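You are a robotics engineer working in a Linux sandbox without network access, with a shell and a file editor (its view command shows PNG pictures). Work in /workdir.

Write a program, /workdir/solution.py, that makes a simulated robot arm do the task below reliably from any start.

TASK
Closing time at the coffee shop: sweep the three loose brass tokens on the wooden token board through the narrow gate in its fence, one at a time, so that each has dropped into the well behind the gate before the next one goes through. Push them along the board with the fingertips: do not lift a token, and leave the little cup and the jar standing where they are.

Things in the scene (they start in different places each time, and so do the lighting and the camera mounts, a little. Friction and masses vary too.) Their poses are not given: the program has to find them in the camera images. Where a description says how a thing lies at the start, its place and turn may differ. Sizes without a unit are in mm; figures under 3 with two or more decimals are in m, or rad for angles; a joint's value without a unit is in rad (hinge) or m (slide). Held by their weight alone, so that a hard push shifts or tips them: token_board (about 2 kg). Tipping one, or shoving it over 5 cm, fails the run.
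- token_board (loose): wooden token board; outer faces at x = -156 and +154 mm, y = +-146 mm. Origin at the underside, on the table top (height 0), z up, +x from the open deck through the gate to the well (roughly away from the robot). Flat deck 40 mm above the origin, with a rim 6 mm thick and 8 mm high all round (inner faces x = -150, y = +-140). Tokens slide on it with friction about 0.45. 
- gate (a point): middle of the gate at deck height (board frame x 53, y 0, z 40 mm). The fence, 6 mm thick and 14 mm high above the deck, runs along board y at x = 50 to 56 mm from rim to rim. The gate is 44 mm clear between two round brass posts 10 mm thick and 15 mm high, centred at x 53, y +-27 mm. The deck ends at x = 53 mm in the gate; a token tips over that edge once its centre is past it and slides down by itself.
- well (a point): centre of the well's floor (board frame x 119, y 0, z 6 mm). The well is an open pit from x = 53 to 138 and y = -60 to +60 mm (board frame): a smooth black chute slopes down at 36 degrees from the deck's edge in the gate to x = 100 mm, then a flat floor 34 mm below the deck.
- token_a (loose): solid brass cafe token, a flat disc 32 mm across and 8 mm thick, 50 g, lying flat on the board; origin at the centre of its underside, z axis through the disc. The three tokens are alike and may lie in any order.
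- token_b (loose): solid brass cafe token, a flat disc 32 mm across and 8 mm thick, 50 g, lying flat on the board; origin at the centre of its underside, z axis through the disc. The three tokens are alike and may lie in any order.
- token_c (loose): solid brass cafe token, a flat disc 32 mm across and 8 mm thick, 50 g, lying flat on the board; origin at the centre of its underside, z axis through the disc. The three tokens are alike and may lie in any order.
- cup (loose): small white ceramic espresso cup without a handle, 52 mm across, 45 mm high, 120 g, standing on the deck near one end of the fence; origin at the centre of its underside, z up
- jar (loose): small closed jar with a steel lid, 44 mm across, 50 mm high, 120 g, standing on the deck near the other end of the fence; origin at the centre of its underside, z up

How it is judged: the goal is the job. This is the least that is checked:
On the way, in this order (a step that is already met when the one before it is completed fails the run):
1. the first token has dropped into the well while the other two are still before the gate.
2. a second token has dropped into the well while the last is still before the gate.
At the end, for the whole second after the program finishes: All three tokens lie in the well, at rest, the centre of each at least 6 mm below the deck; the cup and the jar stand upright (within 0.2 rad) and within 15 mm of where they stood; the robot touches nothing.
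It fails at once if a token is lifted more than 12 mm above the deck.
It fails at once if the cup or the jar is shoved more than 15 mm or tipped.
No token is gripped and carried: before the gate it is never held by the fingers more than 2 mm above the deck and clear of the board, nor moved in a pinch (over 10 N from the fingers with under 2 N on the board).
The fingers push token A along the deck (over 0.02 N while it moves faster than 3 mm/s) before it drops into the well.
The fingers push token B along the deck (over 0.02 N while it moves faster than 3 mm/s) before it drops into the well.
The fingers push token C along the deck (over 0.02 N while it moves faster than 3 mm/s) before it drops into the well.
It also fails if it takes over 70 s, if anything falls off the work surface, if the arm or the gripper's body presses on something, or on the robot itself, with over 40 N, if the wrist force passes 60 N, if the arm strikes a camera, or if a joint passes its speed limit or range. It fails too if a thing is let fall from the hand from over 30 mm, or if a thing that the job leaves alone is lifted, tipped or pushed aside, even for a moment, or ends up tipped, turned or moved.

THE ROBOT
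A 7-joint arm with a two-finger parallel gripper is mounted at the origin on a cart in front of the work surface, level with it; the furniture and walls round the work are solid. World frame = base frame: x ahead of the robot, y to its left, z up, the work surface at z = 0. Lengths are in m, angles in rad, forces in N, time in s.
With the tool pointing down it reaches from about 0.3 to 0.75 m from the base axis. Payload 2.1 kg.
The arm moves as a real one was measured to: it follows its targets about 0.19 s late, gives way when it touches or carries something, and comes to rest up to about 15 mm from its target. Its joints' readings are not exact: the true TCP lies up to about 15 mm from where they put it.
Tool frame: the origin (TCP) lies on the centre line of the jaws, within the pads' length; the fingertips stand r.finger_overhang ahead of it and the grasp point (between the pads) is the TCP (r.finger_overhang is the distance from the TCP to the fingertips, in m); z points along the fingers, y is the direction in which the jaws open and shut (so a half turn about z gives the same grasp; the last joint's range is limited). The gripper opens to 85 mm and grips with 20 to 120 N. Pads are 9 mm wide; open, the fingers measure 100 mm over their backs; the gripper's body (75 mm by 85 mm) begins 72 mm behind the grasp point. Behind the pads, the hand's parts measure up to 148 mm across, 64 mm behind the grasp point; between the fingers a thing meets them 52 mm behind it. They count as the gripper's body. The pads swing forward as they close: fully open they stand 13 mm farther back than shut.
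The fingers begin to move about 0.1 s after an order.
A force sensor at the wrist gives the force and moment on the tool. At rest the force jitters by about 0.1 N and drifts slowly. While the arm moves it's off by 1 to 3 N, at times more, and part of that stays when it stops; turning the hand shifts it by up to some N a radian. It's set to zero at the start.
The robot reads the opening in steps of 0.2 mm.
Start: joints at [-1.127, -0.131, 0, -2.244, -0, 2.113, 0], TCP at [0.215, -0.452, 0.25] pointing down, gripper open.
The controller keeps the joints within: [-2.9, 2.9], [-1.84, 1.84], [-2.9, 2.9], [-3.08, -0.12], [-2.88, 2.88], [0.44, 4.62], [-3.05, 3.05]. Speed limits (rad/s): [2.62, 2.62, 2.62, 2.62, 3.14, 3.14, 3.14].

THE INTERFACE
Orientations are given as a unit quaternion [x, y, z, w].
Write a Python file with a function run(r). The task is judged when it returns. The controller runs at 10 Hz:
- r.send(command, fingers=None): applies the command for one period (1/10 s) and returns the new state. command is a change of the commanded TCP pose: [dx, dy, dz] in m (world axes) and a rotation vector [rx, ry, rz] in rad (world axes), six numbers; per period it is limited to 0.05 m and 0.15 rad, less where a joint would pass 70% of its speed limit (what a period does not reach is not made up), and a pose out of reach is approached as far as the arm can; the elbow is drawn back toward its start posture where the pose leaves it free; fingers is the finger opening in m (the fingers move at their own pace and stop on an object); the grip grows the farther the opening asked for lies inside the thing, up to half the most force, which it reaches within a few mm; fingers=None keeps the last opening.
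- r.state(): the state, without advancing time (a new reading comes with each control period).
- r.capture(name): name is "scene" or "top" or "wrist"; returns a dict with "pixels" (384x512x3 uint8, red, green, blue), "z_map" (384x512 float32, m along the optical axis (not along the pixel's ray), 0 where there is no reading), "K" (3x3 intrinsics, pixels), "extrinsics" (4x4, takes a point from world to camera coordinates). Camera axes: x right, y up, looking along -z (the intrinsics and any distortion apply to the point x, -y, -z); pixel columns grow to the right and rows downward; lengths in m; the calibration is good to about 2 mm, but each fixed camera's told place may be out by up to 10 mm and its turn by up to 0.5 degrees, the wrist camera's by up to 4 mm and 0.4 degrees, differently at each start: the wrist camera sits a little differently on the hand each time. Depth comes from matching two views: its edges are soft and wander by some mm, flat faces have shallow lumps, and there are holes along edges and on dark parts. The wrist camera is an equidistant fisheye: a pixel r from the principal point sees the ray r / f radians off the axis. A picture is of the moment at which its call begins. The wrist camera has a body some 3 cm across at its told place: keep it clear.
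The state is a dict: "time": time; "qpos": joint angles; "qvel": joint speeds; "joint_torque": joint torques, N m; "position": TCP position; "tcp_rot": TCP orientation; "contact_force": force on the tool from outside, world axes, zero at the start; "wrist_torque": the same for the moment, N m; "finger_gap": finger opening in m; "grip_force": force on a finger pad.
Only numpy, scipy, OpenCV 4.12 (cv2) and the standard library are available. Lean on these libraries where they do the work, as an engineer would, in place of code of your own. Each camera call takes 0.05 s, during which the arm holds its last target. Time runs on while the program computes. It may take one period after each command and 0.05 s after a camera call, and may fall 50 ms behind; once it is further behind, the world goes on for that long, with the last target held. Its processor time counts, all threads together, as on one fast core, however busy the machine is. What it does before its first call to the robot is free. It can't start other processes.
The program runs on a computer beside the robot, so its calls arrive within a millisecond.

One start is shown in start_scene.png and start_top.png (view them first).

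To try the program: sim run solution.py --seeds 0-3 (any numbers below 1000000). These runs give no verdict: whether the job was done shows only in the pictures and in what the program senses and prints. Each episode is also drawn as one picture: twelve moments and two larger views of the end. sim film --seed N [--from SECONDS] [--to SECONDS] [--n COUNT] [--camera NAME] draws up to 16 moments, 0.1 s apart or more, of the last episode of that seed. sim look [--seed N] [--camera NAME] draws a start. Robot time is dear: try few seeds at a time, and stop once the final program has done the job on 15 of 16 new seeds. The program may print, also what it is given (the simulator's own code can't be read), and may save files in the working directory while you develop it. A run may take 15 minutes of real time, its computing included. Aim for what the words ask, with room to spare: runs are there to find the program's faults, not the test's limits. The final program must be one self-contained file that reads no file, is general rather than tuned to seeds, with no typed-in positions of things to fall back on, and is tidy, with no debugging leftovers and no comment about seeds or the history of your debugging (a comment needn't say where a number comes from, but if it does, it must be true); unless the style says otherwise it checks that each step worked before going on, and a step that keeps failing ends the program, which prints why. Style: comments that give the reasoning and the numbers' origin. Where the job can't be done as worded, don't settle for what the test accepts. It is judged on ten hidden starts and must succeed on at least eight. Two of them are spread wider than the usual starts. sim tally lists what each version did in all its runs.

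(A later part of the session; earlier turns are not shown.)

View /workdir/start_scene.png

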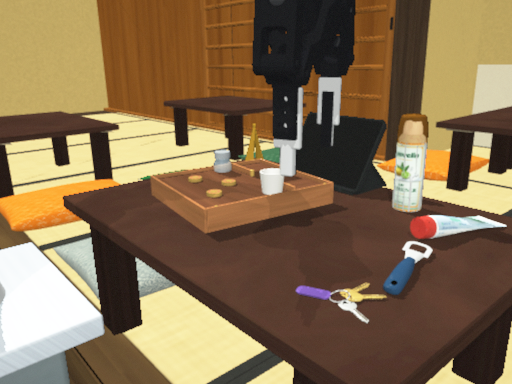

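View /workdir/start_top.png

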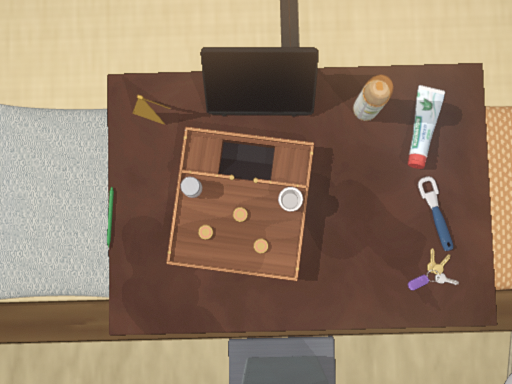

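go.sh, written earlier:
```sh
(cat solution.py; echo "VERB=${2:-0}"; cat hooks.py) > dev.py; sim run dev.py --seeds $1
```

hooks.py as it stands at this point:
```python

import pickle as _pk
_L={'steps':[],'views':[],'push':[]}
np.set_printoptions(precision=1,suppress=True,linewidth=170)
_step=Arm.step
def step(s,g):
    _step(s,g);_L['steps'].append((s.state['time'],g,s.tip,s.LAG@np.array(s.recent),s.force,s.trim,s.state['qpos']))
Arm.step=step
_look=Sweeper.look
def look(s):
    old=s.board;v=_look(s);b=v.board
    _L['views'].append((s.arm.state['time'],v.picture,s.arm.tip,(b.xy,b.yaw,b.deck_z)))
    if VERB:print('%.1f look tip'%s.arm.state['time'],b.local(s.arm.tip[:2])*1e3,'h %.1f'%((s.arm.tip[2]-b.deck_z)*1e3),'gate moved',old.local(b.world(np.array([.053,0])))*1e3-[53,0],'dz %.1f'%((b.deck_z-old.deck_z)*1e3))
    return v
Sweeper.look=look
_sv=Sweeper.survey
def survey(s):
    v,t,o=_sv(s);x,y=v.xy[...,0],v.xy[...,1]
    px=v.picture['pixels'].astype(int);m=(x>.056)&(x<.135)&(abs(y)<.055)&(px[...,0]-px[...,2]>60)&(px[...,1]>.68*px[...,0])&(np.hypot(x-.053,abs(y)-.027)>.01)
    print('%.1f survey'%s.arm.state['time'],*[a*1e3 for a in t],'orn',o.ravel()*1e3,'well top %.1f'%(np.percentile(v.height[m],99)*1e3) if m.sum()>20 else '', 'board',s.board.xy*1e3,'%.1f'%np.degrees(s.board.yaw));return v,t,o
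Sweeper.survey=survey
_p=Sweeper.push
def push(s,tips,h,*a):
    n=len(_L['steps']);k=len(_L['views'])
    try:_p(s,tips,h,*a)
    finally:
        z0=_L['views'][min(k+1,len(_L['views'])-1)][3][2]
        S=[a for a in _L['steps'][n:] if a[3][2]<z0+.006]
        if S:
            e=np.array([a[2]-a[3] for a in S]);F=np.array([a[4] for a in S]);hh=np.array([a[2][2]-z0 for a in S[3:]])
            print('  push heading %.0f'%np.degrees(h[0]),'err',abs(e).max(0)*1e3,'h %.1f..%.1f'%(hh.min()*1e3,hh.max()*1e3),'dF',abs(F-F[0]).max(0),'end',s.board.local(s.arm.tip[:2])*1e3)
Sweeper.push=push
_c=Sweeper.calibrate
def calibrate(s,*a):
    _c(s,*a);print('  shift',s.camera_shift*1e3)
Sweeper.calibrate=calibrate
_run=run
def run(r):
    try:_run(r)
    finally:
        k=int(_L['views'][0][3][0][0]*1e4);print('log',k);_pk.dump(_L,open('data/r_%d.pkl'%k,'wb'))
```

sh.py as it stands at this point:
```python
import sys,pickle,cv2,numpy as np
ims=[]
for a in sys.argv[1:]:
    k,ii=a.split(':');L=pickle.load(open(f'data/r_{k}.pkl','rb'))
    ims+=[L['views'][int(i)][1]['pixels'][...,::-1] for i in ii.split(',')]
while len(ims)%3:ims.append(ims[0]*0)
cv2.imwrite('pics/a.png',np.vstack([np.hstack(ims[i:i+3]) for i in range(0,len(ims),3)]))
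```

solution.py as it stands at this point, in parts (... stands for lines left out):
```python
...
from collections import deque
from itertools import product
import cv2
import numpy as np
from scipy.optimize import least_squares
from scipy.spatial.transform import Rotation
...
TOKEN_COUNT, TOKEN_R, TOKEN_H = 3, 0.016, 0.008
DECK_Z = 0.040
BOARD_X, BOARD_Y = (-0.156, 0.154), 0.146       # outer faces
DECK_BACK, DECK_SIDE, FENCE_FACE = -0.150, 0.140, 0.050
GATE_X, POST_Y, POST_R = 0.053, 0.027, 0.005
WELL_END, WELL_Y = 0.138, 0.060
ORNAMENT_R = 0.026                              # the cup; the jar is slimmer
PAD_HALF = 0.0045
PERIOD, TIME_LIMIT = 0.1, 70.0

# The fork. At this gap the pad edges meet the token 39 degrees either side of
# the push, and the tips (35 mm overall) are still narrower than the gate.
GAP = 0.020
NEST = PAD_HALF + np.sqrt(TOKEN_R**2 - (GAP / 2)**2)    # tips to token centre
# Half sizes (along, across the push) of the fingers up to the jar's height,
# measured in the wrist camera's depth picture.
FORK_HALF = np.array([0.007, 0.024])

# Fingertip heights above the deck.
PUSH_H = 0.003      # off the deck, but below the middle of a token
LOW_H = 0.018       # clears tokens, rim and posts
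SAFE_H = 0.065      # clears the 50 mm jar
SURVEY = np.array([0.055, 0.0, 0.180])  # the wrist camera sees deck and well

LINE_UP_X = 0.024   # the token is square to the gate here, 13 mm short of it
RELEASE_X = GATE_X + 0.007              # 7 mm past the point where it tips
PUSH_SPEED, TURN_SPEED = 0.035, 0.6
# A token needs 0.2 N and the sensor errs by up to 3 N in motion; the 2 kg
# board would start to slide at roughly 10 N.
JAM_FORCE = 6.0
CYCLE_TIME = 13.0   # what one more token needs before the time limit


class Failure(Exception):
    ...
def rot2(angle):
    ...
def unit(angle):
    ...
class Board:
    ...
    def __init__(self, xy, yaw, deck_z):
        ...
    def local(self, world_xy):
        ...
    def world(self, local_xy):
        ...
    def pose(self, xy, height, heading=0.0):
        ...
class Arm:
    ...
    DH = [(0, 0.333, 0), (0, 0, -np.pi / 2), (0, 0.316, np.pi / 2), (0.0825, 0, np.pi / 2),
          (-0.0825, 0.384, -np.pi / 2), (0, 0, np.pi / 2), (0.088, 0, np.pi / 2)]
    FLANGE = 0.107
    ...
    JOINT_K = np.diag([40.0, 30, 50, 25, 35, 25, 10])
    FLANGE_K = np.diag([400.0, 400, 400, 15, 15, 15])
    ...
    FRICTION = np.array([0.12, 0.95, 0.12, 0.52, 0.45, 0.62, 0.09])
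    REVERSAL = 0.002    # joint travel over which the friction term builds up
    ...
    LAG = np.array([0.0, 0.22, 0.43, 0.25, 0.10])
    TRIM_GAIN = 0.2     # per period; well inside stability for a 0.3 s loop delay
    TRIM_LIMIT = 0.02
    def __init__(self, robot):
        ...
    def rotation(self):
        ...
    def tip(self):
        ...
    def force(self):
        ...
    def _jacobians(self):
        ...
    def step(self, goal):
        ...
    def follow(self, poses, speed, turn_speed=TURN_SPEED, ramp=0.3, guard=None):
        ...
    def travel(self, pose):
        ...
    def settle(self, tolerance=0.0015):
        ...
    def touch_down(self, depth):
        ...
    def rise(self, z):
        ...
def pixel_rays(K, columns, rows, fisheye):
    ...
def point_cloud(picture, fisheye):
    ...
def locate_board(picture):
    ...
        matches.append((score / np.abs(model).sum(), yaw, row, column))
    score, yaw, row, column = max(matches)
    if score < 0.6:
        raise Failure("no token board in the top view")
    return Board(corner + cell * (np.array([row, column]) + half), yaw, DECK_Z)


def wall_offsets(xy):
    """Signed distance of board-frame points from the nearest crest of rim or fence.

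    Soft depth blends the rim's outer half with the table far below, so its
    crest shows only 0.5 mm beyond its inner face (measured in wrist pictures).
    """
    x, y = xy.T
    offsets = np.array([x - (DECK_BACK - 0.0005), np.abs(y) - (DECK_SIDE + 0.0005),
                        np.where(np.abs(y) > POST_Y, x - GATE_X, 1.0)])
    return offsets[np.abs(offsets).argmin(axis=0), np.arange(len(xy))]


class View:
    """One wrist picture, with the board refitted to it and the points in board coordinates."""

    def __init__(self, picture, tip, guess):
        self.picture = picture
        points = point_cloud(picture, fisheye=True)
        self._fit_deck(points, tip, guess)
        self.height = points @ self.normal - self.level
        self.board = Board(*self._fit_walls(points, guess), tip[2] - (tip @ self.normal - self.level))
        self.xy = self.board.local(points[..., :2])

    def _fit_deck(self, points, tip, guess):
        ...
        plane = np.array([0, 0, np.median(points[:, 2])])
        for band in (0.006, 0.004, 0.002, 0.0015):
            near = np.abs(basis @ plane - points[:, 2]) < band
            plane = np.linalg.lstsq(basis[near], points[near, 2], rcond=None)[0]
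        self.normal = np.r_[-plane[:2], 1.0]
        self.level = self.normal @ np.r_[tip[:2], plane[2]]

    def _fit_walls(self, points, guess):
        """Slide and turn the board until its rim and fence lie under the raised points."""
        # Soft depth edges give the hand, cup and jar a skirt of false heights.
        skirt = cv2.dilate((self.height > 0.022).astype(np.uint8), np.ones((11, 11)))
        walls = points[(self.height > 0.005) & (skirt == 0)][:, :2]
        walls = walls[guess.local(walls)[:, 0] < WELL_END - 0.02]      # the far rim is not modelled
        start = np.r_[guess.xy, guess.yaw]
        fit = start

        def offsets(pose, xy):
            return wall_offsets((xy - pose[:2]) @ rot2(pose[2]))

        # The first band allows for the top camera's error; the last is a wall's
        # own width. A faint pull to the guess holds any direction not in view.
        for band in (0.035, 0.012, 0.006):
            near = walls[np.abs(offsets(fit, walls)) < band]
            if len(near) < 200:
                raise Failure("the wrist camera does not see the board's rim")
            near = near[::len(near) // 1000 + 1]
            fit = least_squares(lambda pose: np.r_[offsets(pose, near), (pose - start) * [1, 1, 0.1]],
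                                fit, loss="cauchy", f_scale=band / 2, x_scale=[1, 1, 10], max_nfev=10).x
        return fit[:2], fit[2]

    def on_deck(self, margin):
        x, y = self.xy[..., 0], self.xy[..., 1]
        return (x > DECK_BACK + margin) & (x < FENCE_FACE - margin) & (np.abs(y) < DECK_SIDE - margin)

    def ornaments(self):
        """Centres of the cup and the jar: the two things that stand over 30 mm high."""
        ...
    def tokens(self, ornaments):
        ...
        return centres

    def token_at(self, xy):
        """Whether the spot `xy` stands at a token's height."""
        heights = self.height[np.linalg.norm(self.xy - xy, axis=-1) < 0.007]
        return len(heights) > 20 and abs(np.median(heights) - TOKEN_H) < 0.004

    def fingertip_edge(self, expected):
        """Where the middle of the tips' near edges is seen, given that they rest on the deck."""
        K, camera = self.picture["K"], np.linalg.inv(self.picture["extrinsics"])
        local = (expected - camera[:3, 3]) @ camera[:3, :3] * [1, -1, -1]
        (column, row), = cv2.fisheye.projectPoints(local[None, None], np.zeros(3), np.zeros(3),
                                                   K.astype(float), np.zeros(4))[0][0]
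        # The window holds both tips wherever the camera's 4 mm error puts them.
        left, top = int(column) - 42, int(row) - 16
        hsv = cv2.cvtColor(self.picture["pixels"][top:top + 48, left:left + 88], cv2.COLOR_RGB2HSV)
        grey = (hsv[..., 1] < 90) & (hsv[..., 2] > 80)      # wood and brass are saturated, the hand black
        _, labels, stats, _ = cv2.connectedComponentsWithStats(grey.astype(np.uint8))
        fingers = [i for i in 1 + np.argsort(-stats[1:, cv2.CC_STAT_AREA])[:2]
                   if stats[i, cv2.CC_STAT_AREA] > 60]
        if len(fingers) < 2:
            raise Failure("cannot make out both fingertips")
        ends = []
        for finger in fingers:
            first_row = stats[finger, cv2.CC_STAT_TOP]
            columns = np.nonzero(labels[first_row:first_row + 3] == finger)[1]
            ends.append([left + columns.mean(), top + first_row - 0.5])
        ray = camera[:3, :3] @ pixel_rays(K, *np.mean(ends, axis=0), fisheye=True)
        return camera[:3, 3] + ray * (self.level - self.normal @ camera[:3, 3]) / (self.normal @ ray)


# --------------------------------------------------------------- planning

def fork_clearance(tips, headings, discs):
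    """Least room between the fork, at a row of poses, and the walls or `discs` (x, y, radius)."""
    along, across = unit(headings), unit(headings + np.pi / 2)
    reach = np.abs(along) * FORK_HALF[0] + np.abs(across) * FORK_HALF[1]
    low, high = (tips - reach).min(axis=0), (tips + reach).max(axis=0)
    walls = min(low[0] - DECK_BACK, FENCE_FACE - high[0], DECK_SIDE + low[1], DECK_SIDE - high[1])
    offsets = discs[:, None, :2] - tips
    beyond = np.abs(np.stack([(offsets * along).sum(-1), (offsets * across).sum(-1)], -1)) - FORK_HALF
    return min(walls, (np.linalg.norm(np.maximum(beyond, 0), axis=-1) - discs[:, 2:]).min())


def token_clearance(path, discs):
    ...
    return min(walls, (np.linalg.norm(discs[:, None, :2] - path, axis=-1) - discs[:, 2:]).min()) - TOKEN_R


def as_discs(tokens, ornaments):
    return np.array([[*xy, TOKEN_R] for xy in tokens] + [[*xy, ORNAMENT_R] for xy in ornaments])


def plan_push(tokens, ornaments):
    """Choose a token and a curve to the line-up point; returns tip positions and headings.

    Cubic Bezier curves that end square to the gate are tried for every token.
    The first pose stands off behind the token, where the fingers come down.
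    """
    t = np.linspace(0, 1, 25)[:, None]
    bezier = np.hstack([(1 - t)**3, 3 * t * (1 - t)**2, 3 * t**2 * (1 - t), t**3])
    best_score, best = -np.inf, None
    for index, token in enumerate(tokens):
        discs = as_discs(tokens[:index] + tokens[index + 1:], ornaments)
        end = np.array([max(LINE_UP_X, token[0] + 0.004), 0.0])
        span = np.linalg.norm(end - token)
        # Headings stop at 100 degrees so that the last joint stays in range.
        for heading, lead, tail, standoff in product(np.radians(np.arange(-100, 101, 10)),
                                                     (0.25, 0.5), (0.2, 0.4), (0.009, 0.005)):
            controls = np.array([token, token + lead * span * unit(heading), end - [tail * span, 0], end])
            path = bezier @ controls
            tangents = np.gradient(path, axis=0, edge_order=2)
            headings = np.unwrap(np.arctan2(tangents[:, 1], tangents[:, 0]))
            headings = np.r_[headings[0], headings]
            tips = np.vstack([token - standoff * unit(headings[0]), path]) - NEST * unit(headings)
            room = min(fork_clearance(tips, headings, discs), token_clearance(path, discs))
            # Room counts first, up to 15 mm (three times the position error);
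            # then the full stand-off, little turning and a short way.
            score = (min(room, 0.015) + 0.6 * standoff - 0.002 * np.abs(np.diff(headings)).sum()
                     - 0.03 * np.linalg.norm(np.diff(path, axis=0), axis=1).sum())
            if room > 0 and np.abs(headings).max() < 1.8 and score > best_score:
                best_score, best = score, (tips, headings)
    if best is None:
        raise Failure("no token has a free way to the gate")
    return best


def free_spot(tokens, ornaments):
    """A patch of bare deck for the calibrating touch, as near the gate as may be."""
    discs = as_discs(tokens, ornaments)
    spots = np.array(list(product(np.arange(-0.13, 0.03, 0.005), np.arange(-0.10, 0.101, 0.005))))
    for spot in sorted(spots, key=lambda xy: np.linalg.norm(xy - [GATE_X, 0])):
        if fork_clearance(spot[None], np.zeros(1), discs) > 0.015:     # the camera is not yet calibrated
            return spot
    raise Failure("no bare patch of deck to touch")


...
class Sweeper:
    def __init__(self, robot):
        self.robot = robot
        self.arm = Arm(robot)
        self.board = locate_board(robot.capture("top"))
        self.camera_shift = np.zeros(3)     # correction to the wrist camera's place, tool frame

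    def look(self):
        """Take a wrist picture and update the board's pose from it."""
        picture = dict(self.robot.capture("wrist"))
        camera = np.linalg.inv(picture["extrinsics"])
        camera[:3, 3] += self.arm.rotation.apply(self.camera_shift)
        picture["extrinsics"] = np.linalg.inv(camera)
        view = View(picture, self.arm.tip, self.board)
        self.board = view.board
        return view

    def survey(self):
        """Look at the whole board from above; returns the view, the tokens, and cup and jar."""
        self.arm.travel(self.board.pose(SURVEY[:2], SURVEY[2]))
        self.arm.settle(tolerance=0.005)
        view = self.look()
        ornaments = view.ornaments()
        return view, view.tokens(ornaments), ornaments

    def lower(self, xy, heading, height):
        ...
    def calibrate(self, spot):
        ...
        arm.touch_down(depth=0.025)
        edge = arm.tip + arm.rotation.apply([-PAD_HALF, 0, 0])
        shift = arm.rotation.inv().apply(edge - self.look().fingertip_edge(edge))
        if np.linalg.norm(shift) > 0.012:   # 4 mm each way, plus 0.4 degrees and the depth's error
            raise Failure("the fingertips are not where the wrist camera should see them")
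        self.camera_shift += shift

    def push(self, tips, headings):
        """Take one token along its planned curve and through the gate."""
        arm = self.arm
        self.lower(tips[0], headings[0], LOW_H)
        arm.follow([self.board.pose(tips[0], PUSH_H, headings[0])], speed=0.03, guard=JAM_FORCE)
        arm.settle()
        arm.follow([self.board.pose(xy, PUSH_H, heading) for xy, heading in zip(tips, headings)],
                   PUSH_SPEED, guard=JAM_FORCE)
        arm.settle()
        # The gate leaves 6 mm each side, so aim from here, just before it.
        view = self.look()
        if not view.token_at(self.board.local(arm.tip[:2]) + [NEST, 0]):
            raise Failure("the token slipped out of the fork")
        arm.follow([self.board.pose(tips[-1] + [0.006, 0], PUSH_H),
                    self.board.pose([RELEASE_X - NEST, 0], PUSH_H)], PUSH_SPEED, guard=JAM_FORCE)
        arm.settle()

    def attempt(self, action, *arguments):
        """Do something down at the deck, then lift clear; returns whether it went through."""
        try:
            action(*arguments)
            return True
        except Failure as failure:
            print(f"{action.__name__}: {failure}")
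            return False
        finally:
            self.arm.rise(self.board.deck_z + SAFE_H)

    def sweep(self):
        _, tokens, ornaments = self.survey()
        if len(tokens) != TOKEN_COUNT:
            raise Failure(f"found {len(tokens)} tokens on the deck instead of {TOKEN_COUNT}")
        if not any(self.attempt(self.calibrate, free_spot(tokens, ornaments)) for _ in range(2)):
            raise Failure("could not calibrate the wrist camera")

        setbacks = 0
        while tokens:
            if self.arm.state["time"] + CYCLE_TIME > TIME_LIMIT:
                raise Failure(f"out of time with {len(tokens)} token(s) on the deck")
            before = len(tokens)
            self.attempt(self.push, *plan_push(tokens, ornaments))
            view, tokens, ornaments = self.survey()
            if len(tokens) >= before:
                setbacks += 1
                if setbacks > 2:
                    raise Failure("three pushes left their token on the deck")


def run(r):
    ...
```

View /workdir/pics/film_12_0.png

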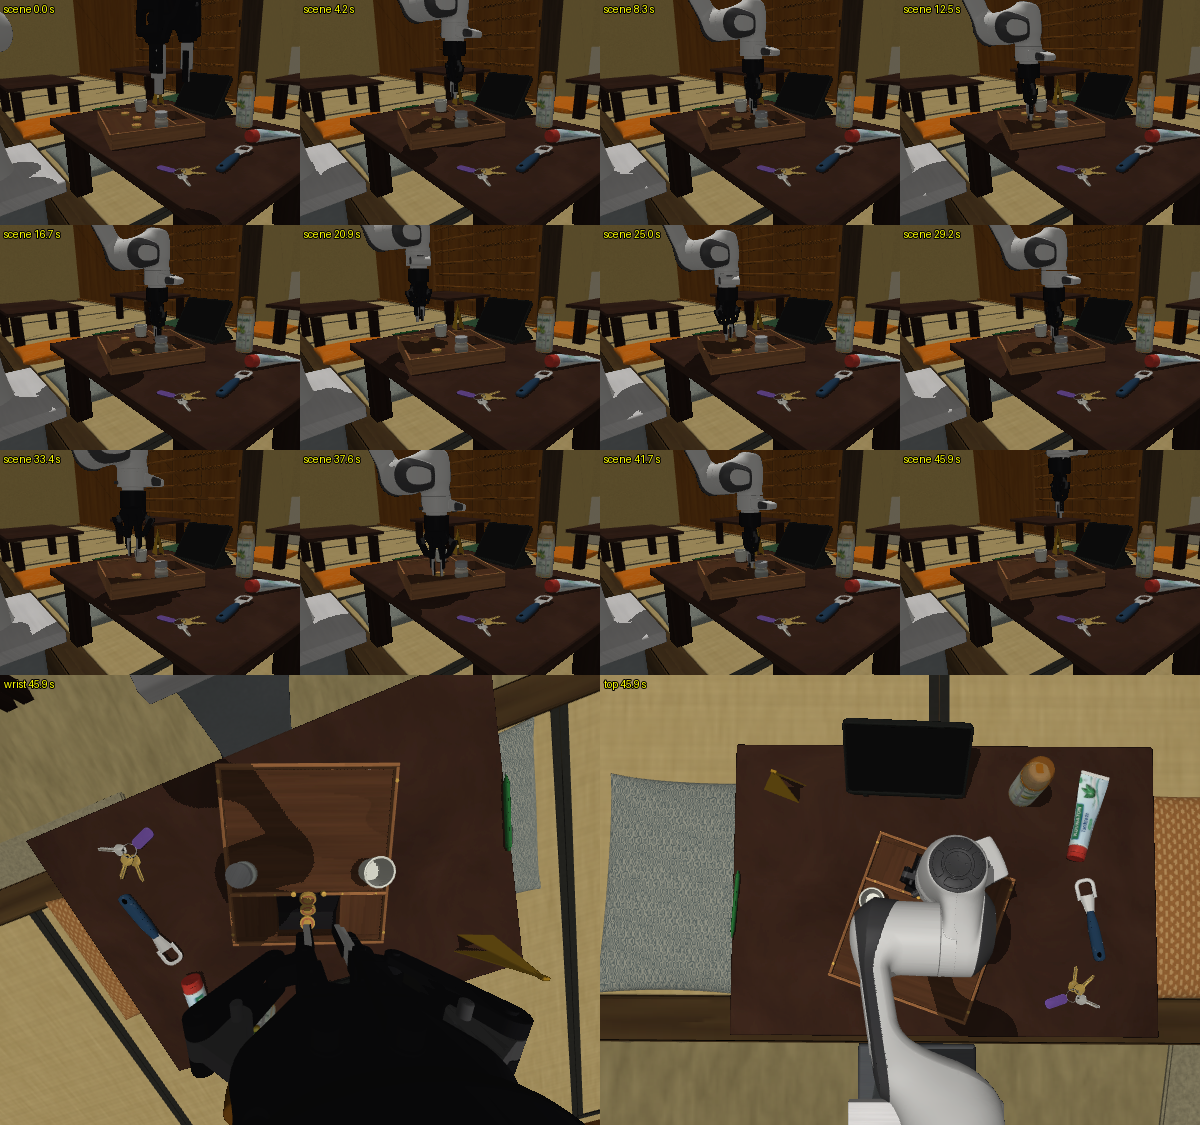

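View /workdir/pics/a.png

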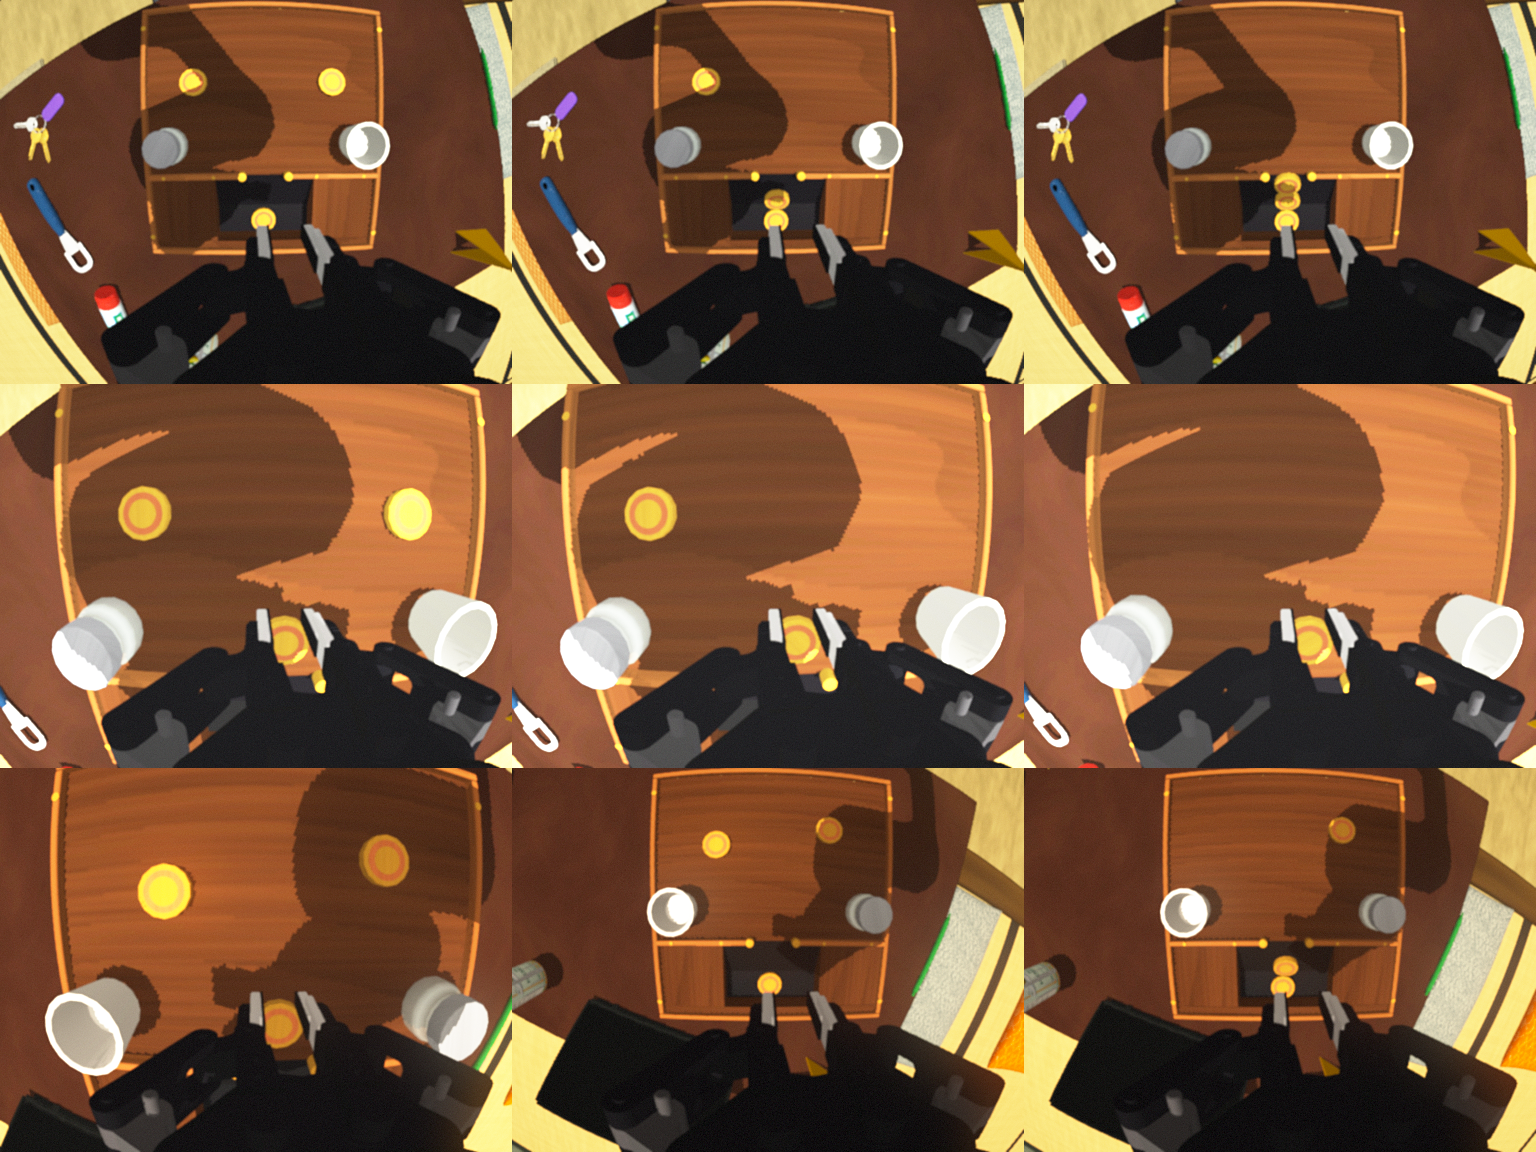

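```bash
cd /workdir; python3 - <<'E'
s=open('solution.py').read()
def rep(a,b):
    global s
    assert s.count(a)==1,a
    s=s.replace(a,b)
rep('def wall_offsets(xy):','def wall_offsets(xy, height):')
rep('''    x, y = xy.T
    offsets = np.array([x - (DECK_BACK - 0.0005), np.abs(y) - (DECK_SIDE + 0.0005),
                        np.where(np.abs(y) > POST_Y, x - GATE_X, 1.0)])''','''    x, y = xy.T
    may_be_fence = (np.abs(y) > POST_Y) & (height > 0.011)      # higher than any token
    offsets = np.array([x - (DECK_BACK - 0.0005), np.abs(y) - (DECK_SIDE + 0.0005),
                        np.where(may_be_fence, x - GATE_X, 1.0)])''')
rep('''    """One wrist picture, with the board refitted to it and the points in board coordinates."""

    def __init__(self, picture, tip, guess):''','''    """One wrist picture, with the board refitted to it and the points in board coordinates.

    `guess` is the board's last known pose and `doubt` how far off that may be.
    """

    def __init__(self, picture, tip, guess, doubt):''')
rep('''        self.board = Board(*self._fit_walls(points, guess), tip[2] - (tip @ self.normal - self.level))''','''        deck_z = tip[2] - (tip @ self.normal - self.level)      # right under the tips
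        self.board = Board(*self._fit_walls(points, guess, doubt), deck_z)''')
a=s.index('    def _fit_walls');b=s.index('    def on_deck')
s=s[:a]+'''    def _fit_walls(self, points, guess, doubt):
        """Slide and turn the board until its rim and fence lie under the raised points."""
        # Soft depth edges give the hand, cup and jar a skirt of false heights.
        skirt = cv2.dilate((self.height > 0.022).astype(np.uint8), np.ones((11, 11)))
        walls = np.dstack([points[..., :2], self.height])[(self.height > 0.005) & (skirt == 0)]
        walls = walls[guess.local(walls[:, :2])[:, 0] < WELL_END - 0.02]    # the far rim is not modelled
        fit = start = np.r_[guess.xy, guess.yaw]

        def offsets(pose, raised):
            return wall_offsets((raised[:, :2] - pose[:2]) @ rot2(pose[2]), raised[:, 2])

        # The band narrows to a wall's own width. A pull to the guess, worth 25
        # of the 500 or so points, holds any direction that is not in view.
        for band in np.geomspace(doubt, 0.006, 3):
            near = walls[np.abs(offsets(fit, walls)) < band]
            if len(near) < 200:
                raise Failure("the wrist camera does not see the board's rim")
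            near = near[::len(near) // 1000 + 1]
            fit = least_squares(lambda pose: np.r_[offsets(pose, near), np.tile((pose - start) * [1, 1, 0.1], 25)],
                                fit, loss="cauchy", f_scale=band / 2, x_scale=[1, 1, 10], max_nfev=10).x
        return fit[:2], fit[2]

'''+s[b:]
rep('''    def fingertip_edge(''','''    def well_top(self):
        """Board x, y and height of the highest brass in the well."""
        x, y = self.xy[..., 0], self.xy[..., 1]
        hsv = cv2.cvtColor(self.picture["pixels"], cv2.COLOR_RGB2HSV)
        # The well is black, so anything coloured in it is a token. The margins
        # keep out its wooden edges, the posts and the hand.
        brass = ((hsv[..., 1] > 90) & (hsv[..., 2] > 90) & (self.height < 0.015)
                 & (x > GATE_X + 0.003) & (x < WELL_END - 0.01) & (np.abs(y) < WELL_Y - 0.01)
                 & ((x > GATE_X + 0.012) | (np.abs(y) < POST_Y - 2 * POST_R)))
        if brass.sum() < 30:
            raise Failure("no token can be seen in the well")
        points = np.c_[self.xy[brass], self.height[brass]]
        return np.median(points[np.argsort(points[:, 2])[-30:]], axis=0)

    def fingertip_edge(''')
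rep('''    def look(self):
        """Take a wrist picture and update the board's pose from it."""''','''    def look(self, doubt=0.015):
        """Take a wrist picture and update the board's pose from it."""''')
rep('self.arm.tip, self.board)\n        self.board = view','self.arm.tip, self.board, doubt)\n        self.board = view')
rep('''        view = self.look()
        ornaments''','''        view = self.look(doubt=0.045)       # enough for the top camera's error plus the arm's
        ornaments''')
rep('def push(self, tips, headings):','def push(self, tips, headings, side):')
rep('''        arm.follow([self.board.pose(tips[-1] + [0.006, 0], PUSH_H),
                    self.board.pose([RELEASE_X - NEST, 0], PUSH_H)], PUSH_SPEED, guard=JAM_FORCE)''','''        route = np.array([[0.030, 0], [0.043, 0], [RELEASE_X, side * 0.007]])
        arm.follow([self.board.pose(xy - [NEST, 0], PUSH_H) for xy in route], 0.05, guard=JAM_FORCE)''')
rep('''        setbacks = 0
''','''        setbacks, side = 0, 1
''')
rep('*plan_push(tokens, ornaments))','*plan_push(tokens, ornaments), side)')
rep('''            if len(tokens) >= before:
''','''            if len(tokens) < before:
                side = -1 if view.well_top()[1] > 0 else 1
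            else:
''')
open('solution.py','w').write(s)
h=open('hooks.py').read()
h=h.replace("def look(s):","def look(s,**k):").replace("_look(s)","_look(s,**k)")
h=h.replace("'well top %.1f'%(np.percentile(v.height[m],99)*1e3) if m.sum()>20 else ''","('well top',v.well_top()*1e3) if len(t)<3 else ''")
open('hooks.py','w').write(h)
E
cat > off3.py <<'E'
import sys,pickle
from solution import *
np.set_printoptions(precision=1,suppress=True,linewidth=170)
for k in sys.argv[1:]:
    L=pickle.load(open(f'data/r_{k}.pkl','rb'));b=Board(*L['views'][0][3])
    for t,p,tip,_ in L['views']:
        hi=tip[2]-b.deck_z>.12;old=b
        v=View(p,tip,b,.045 if hi else .015);b=v.board;w=''
        if hi:
            try:w=v.well_top()*1e3
            except Failure as f:w=f
        print(t,b.local(tip[:2])*1e3,old.local(b.world(np.array([.053,0])))*1e3-[53,0],w)
E
python3 off3.py 5154 5662; sh go.sh 1-3
```

```text
3.15 [48.2  2.6] [0.2 0. ] no token can be seen in the well
4.4 [26.1 -4.1] [-2.4  3.7] 
5.85 [25.9 -2.5] [-1.7  2.1] 
7.8 [26.6 -3. ] [-0.4  0.8] 
10.05 [-59.1   0.6] [ 0.7 -0.8] 
11.5 [-58.6  -0.5] [-0.7  1.3] 
15.05 [6.4 1.7] [ 0.4 -1.4] 
18.6 [50.8  5.4] [ 3.1 -6.1] [116.9  -2.7  -5.9]
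20.85 [-71.7  89.3] [-1.8  8.5] 
22.3 [-74.1  95.8] [-0.5  1.9] 
28.05 [6.5 5. ] [ 0.1 -4. ] 
31.6 [50.9  5. ] [ 2.3 -6.2] [ 82.7   1.  -10.4]
33.75 [ -69.6 -101.6] [-3.9  2.1] 
35.2 [ -75.2 -102.2] [-1.   1.8] 
40.95 [ 5.6 -2. ] [1.1 1.3] 
44.5 [51.   4.7] [ 3.5 -5. ] [58.4  1.   6.8]
3.95 [48.2 22.1] [ 0.1 -0.2] no token can be seen in the well
5.2 [24.7 -0.9] [-1.2  2.6] 
6.55 [23.9 -1.5] [-0.7  1.9] 
8.2 [25.3 -2.3] [-0.3  0.9] 
10.45 [-74.1  -1.9] [-1.   2.5] 
11.9 [-75.   -0.2] [-0.2  1.2] 
15.95 [5.9 1. ] [ 1.1 -0.5] 
20.0 [23.6  4.5] [ 0.2 -4. ] no token can be seen in the well
21.3 [  4.  -10.7] [-0.3  0.9] 
22.55 [  4.  -11.7] [-0.5  1.7] 
25.1 [16.1 -0.5] [-0.1  0.6] 
28.35 [52.8  5.7] [ 1.1 -4.8] [122.   -4.  -18.8]
30.5 [-76.5 -83.6] [-2.8  2.3] 
31.85 [-80.8 -83.3] [-0.2  1.4] 
37.3 [ 5.2 -2.3] [1.6 1.4] 
41.65 [52.7  3.6] [ 1.4 -4.8] [ 81.8  -0.6 -10.5]
43.8 [-98.4  71.7] [0.1 7.7] 
45.25 [-100.3   79.8] [-0.5  1.9] 
51.0 [6.9 4.8] [ 0.  -4.2] 
55.05 [25.4  4.7] [ 0.3 -4.2] [87.8 -3.7 -5.7]
seed 1: ran (46.75 s)
  peaks (forces smoothed over 0.04 s; joint_speed as a share of its limit): {'wrist_N': 4.3, 'joint_speed': 0.39}
  printed:
    4.0 survey [-80.   64.8] [-59.7 -66.5] [-48.4   0.8] orn [  14.1  109.2   13.9 -111.4]  board [566.3 132.3] 18.4
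      shift [-0.9 -2.6  1. ]
      push heading -0 err [0.5 0.6 1.7] h 2.1..4.7 dF [1.2 0.9 0.9] end [43.2  6.6]
    19.2 survey [-79.   64.8] [-60.2 -65.3] orn [  14.6  109.2   13.7 -110.5] ('well top', array([121. ,   2.4, -12.9])) board [563.8 134.3] 18.5
      push heading 40 err [0.7 2.3 1.7] h 2.0..4.7 dF [0.8 0.8 0.9] end [42.9 -6.8]
    32.2 survey [-80.1  64. ] orn [  14.3  108.2   13.9 -110. ] ('well top', array([ 89.8,  -6.9, -12.9])) board [563.7 134.2] 18.5
      push heading -40 err [1.2 3.5 1.5] h 2.4..5.0 dF [1.  1.3 0.8] end [43.1  6.2]
    45.4 survey orn [  14.8  109.    13.7 -110.2] ('well top', array([100.3,   7.3,  -8.1])) board [563.7 134.3] 18.6
    Done: all three tokens are in the well.
    log 5662
seed 2: ran (46.95 s)
  peaks (forces smoothed over 0.04 s; joint_speed as a share of its limit): {'wrist_N': 4.25, 'joint_speed': 0.38}
  printed:
    3.9 survey [-69.1 -77.5] [-66.3  -5.2] [-66.1  73.4] orn [  16.1  111.    15.2 -110.7]  board [572.6 100.7] -16.2
      shift [-2.9  0.9 -0.6]
      push heading 0 err [0.5 1.7 1.5] h 2.1..4.8 dF [0.7 1.1 1.2] end [43.1  7.4]
    19.4 survey [-68.7 -78.4] [-66.9  73.2] orn [  16.4  110.7   14.3 -110.5] ('well top', array([121.2,   1.8, -14.5])) board [569.2 101.1] -16.2
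      push heading -40 err [0.6 1.7 1.2] h 2.2..4.4 dF [0.9 0.9 0.8] end [43.2 -7.2]
    32.1 survey [-69.2 -78.2] orn [  16.4  110.3   14.6 -110.9] ('well top', array([122.3,  -3.1, -16.7])) board [569.  101.1] -16.1
      push heading 50 err [0.6 2.6 1.7] h 2.5..5.2 dF [0.9 0.7 0.7] end [42.7  7.4]
    45.6 survey orn [  16.7  109.5   14.  -110.6] ('well top', array([96.9,  1. , -9.1])) board [569.2 101.3] -16.1
    Done: all three tokens are in the well.
    log 5726
seed 3: ran (47.25 s)
  peaks (forces smoothed over 0.04 s; joint_speed as a share of its limit): {'wrist_N': 4.48, 'joint_speed': 0.39}
  printed:
    3.5 survey [-89.3  64.1] [-76.2 -66.1] [-60.7   4.7] orn [  19.7  107.5   15.2 -110.5]  board [588.9 -31.7] 3.7
      shift [0.9 0.1 2.3]
      push heading -0 err [0.4 1.  1.7] h 2.1..4.8 dF [1.  0.7 1.1] end [43.3  6.8]
    19.3 survey [-88.5  62.2] [-76.3 -67.6] orn [  20.9  105.3   14.8 -113.2] ('well top', array([122. ,   1.6, -20.6])) board [589.5 -29.5] 4.0
      push heading 40 err [0.5 2.3 1.6] h 2.1..4.9 dF [0.6 0.8 0.8] end [42.9 -7.5]
    32.5 survey [-88.7  63.5] orn [  20.4  107.    14.5 -112.1] ('well top', array([ 88.3, -10.3, -14.3])) board [589.4 -30.9] 3.8
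      push heading -30 err [0.6 2.9 1.6] h 2.4..5.1 dF [1.  1.  1.1] end [43.1  6.2]
    45.9 survey orn [  20.2  106.7   14.9 -111.3] ('well top', array([ 84.5,  10.9, -11.6])) board [589.7 -30.7] 3.8
    Done: all three tokens are in the well.
    log 5889
seed 1 drawn, picture: /workdir/pics/film_15_1.png
seed 2 drawn, picture: /workdir/pics/film_15_2.png
seed 3 drawn, picture: /workdir/pics/film_15_3.png
3 run
```

```bash
cd /workdir; cat > wl.py <<'E'
import sys,pickle,cv2,numpy as np
rows=[]
for k in sys.argv[1:]:
    L=pickle.load(open(f'data/r_{k}.pkl','rb'))
    v=[p['pixels'][160:260,205:325,::-1] for t,p,tip,b in L['views'][1:] if tip[2]-b[2]>.12][-3:]
    v+=[v[0]*0]*(3-len(v))
    im=cv2.resize(np.hstack(v),None,fx=2.4,fy=2.4,interpolation=cv2.INTER_CUBIC);cv2.putText(im,k,(5,20),0,.6,(255,255,255));rows.append(im)
if len(rows)%2:rows.append(rows[0]*0)
cv2.imwrite('pics/a.png',np.vstack([np.hstack(rows[i:i+2]) for i in range(0,len(rows),2)]))
E
python3 wl.py 5662 5726 5889; sim film --seed 1 --from 41.5 --to 44.5 --n 16 --camera wrist
```

View /workdir/pics/a.png

```text
picture: /workdir/pics/part_2_1.png
```

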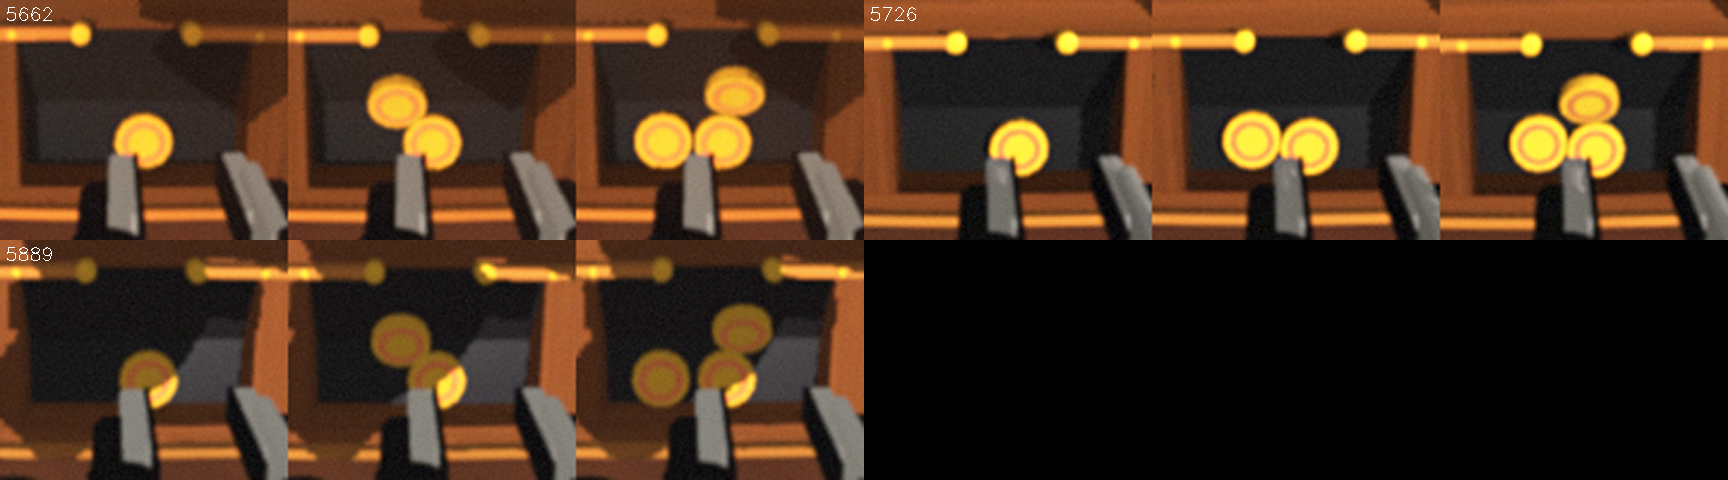

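```bash
cd /workdir; python3 - <<'E'
s=open('solution.py').read()
def rep(a,b):
    global s
    assert s.count(a)==1,a
    s=s.replace(a,b)
def between(a,b,new):
    global s
    i=s.index(a);j=s.index(b,i);s=s[:i]+new+s[j:]
between('# Half sizes (along','# Fingertip heights','''# Half sizes (along, across the push) of the tips, which pass tokens and walls,
# and of the fingers up to the jar's height (from the wrist depth picture).
TIPS_HALF = np.array([PAD_HALF, GAP / 2 + 0.0075])
FINGERS_HALF = np.array([0.007, 0.024])

''')
between('LINE_UP_X =','PUSH_SPEED,','''LINE_UP_X = 0.024   # the token is square to the gate here, 8 mm short of the posts
# The token's way from there. Tokens sent out dead straight queue up in the well
# and leave the third at the top of the chute, so each is veered to one side as
# it tips: 4 of the 6 mm that the gate leaves, ending 7 mm past the deck's edge.
GATE_ROUTE = np.array([[0.030, 0.0], [0.043, 0.0], [0.060, 0.007]])
''')
rep('PUSH_SPEED, TURN_SPEED = 0.035, 0.6','PUSH_SPEED, GATE_SPEED, TURN_SPEED = 0.035, 0.05, 0.6')
between('    def well_top(','    def fingertip_edge(','''    def well(self):
        """How many tokens lie in the well, and whether all are wholly below the deck."""
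        x, y = self.xy[..., 0], self.xy[..., 1]
        hsv = cv2.cvtColor(self.picture["pixels"], cv2.COLOR_RGB2HSV)
        # The well is black, so anything coloured in it is a token. The margins
        # keep out its wooden edges and the posts.
        brass = ((hsv[..., 1] > 100) & (hsv[..., 2] > 80) & (self.height < 0.015)
                 & (x > GATE_X + 0.003) & (x < WELL_END - 0.004) & (np.abs(y) < WELL_Y - 0.006)
                 & ((x > GATE_X + 0.012) | (np.abs(y) < POST_Y - 2 * POST_R)))
        area = np.sum((self.picture["z_map"][brass] / self.picture["K"][0, 0])**2)
        # Tilt and the fingers hide about a fifth of each token.
        count = round(area / (0.8 * np.pi * TOKEN_R**2))
        # Only a token on the chute's top 20 mm can reach above the deck.
        proud = brass & (x < GATE_X + 0.020) & (self.height > 0)
        return count, proud.sum() < 15

''')
between('def fork_clearance','def plan_push','''# Obstacles are discs (x, y, radius); the fence is a row of them from each post.
FENCE = np.array([[GATE_X, side * y, POST_R] for side in (1, -1) for y in np.arange(POST_Y, DECK_SIDE, 0.008)])


def discs(centres, radius):
    return np.array([[*xy, radius] for xy in centres]).reshape(-1, 3)


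def box_clearance(centres, headings, half, obstacles):
    """Least room between a box, at a row of poses, and the discs `obstacles`."""
    offsets = obstacles[:, None, :2] - centres
    local = np.stack([(offsets * unit(headings + turn)).sum(axis=-1) for turn in (0, np.pi / 2)], axis=-1)
    return (np.linalg.norm(np.maximum(np.abs(local) - half, 0), axis=-1) - obstacles[:, 2:]).min()


def rim_clearance(centres, reach):
    """Least room to the rim for things that extend `reach` in board x and y."""
    return min((centres - reach)[:, 0].min() - DECK_BACK, DECK_SIDE - (np.abs(centres) + reach)[:, 1].max())


def fork_clearance(tips, headings, tokens, ornaments):
    """Least room round the fingers at a row of poses."""
    reach = np.abs(unit(headings)) * TIPS_HALF[0] + np.abs(unit(headings + np.pi / 2)) * TIPS_HALF[1]
    return min(rim_clearance(tips, reach),
               box_clearance(tips, headings, TIPS_HALF, np.vstack([FENCE, discs(tokens, TOKEN_R)])),
               box_clearance(tips, headings, FINGERS_HALF, discs(ornaments, ORNAMENT_R)))


def token_clearance(path, others, ornaments):
    """Least room round a token that moves along `path`."""
    obstacles = np.vstack([FENCE, discs(others, TOKEN_R), discs(ornaments, ORNAMENT_R)])
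    room = (np.linalg.norm(obstacles[:, None, :2] - path, axis=-1) - obstacles[:, 2:]).min()
    return min(rim_clearance(path, TOKEN_R), room - TOKEN_R)


''')
rep('''        discs = as_discs(tokens[:index] + tokens[index + 1:], ornaments)
        end = np.array([max(LINE_UP_X, token[0] + 0.004), 0.0])
''','''        others = tokens[:index] + tokens[index + 1:]
        end = np.array([max(LINE_UP_X, token[0] + 0.008), 0.0])    # a retry may start nearer the gate
''')
rep('min(fork_clearance(tips, headings, discs), token_clearance(path, discs))','min(fork_clearance(tips, headings, others, ornaments), token_clearance(path, others, ornaments))')
rep('''    discs = as_discs(tokens, ornaments)
    spots''','''    spots''')
rep('''        if fork_clearance(spot[None], np.zeros(1), discs) > 0.015:     # the camera is not yet calibrated''','''        # A wide margin, as the camera is not yet calibrated.
        if fork_clearance(spot[None], np.zeros(1), tokens, ornaments) > 0.015:''')
rep('and through the gate."""','and through the gate, veering to `side` (+-1)."""')
between('        view = self.look()\n        if not view.token_at','    def attempt','''        view = self.look()
        token = self.board.local(arm.tip[:2]) + [NEST, 0]
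        if not view.token_at(token):
            raise Failure("the token is no longer in the fork")
        route = GATE_ROUTE[GATE_ROUTE[:, 0] > min(token[0], GATE_X)] * [1, side]
        arm.follow([self.board.pose(xy - [NEST, 0], PUSH_H) for xy in route], GATE_SPEED, guard=JAM_FORCE)
        arm.settle()

''')
between('        setbacks, side','def run(','''        setbacks = 0
        while tokens:
            if self.arm.state["time"] + CYCLE_TIME > TIME_LIMIT:
                raise Failure(f"out of time with {len(tokens)} token(s) on the deck")
            before = len(tokens)
            self.attempt(self.push, *plan_push(tokens, ornaments), 1 if before % 2 else -1)
            view, tokens, ornaments = self.survey()
            in_well, all_below = view.well()
            if len(tokens) >= before:
                setbacks += 1
                if setbacks > 2:
                    raise Failure("three pushes left their token on the deck")
            elif in_well == 0 or not all_below:
                raise Failure("a token left the deck but has not gone down into the well")
        if in_well != TOKEN_COUNT:
            raise Failure(f"the deck is clear, but {in_well} token(s) can be seen in the well")


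''')
open('solution.py','w').write(s)
h=open('hooks.py').read()
h=h.replace("('well top',v.well_top()*1e3) if len(t)<3 else ''","'well',v.well()")
open('hooks.py','w').write(h)
E
sed -i 's/v.well_top()\*1e3/v.well()/; s/^        print(t/        if hi:print(t/' off3.py
sed 's/return count, proud.sum() < 15/return round(float(area\/(np.pi*TOKEN_R**2)),2),int(proud.sum())/' solution.py > sol_dbg.py; sed 's/from solution/from sol_dbg/' off3.py > off4.py; python3 off4.py 5154 5662 5726 5889
cat > plant.py <<'E'
from solution import *
import time
rng=np.random.default_rng(0);np.set_printoptions(precision=0,suppress=True)
res=[]
for n in range(120):
    orn=np.array([[.015,.11],[.015,-.11]])+rng.uniform(-.005,.005,(2,2))
    while 1:
        T=[np.array([rng.uniform(-.12,-.01),y+rng.uniform(-.03,.03)]) for y in (-.07,0,.07)]
        if min(np.linalg.norm(T[i]-T[j]) for i in range(3) for j in range(i))>.042 and min(np.linalg.norm(t-o) for t in T for o in orn)>.06:break
    T0=list(T);worst=1;t0=time.process_time()
    try:
        while T:
            tips,h=plan_push(T,orn);i=int(np.argmin([np.linalg.norm(t-tips[1]-NEST*unit(h[1])) for t in T]));tk=T.pop(i)
            room=min(fork_clearance(tips,h,T,orn),token_clearance((tips+NEST*unit(h))[1:],T,orn));worst=min(worst,room)
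            if room<.005:print('tight',room*1e3,tk*1e3,np.degrees(h[0]),np.array(T).ravel()*1e3)
    except Failure:print('FAIL',np.array(T).ravel()*1e3,orn.ravel()*1e3);worst=-1
    res.append(worst)
print(np.percentile(res,[2,5,10,25,50])*1e3,time.process_time()-t0)
for t in ([.033,0],[.04,.003],[.05,-.003],[.025,.012]):
    try:tips,h=plan_push([np.array(t)],orn);print(t,tips[[0,-1]].ravel()*1e3,np.degrees(h[[0,12,-1]]))
    except Failure as f:print(t,f)
E
python3 plant.py
```

```text
3.15 [48.2  2.6] [0.2 0. ] (0.0, 0)
18.6 [50.8  5.4] [ 3.1 -6.1] (0.84, 0)
31.6 [50.9  5. ] [ 2.3 -6.2] (1.66, 0)
44.5 [51.   4.7] [ 3.5 -5. ] (2.26, 176)
3.95 [48.2 22.2] [ 0.1 -0.2] (0.0, 0)
19.2 [54.1  6.6] [ 0.6 -5.6] (0.87, 0)
32.2 [53.3  4.6] [ 1.3 -5.1] (1.87, 0)
45.4 [54.2  6.3] [ 0.4 -5.8] (2.76, 0)
3.85 [57.9  7.9] [-0.  -0.1] (0.0, 0)
19.4 [51.1  4.2] [ 3.4 -3.9] (0.82, 0)
32.1 [52.   4.3] [ 2.4 -3.8] (1.87, 0)
45.6 [51.1  3.3] [ 3.4 -2.9] (2.76, 0)
3.55 [51.9 -2.8] [ 0.1 -0.3] (0.0, 0)
19.3 [53.8  4.9] [ 1.  -3.7] (0.75, 0)
32.5 [52.9  3.9] [ 1.7 -4.7] (1.59, 0)
45.9 [54.1  5.9] [ 0.6 -5.4] (2.49, 0)
[ 8.  9. 10. 12. 15.] 0.2625475920000042
[0.033, 0] [ 7.  0. 24.  0.] [0. 0. 0.]
[0.04, 0.003] [17. 16. 31.  0.] [-30. -22.  -0.]
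[0.05, -0.003] [ 26. -12.  41.  -0.] [20. 24.  0.]
[0.025, 0.012] [16. 36. 16.  0.] [-70. -61.  -0.]
```

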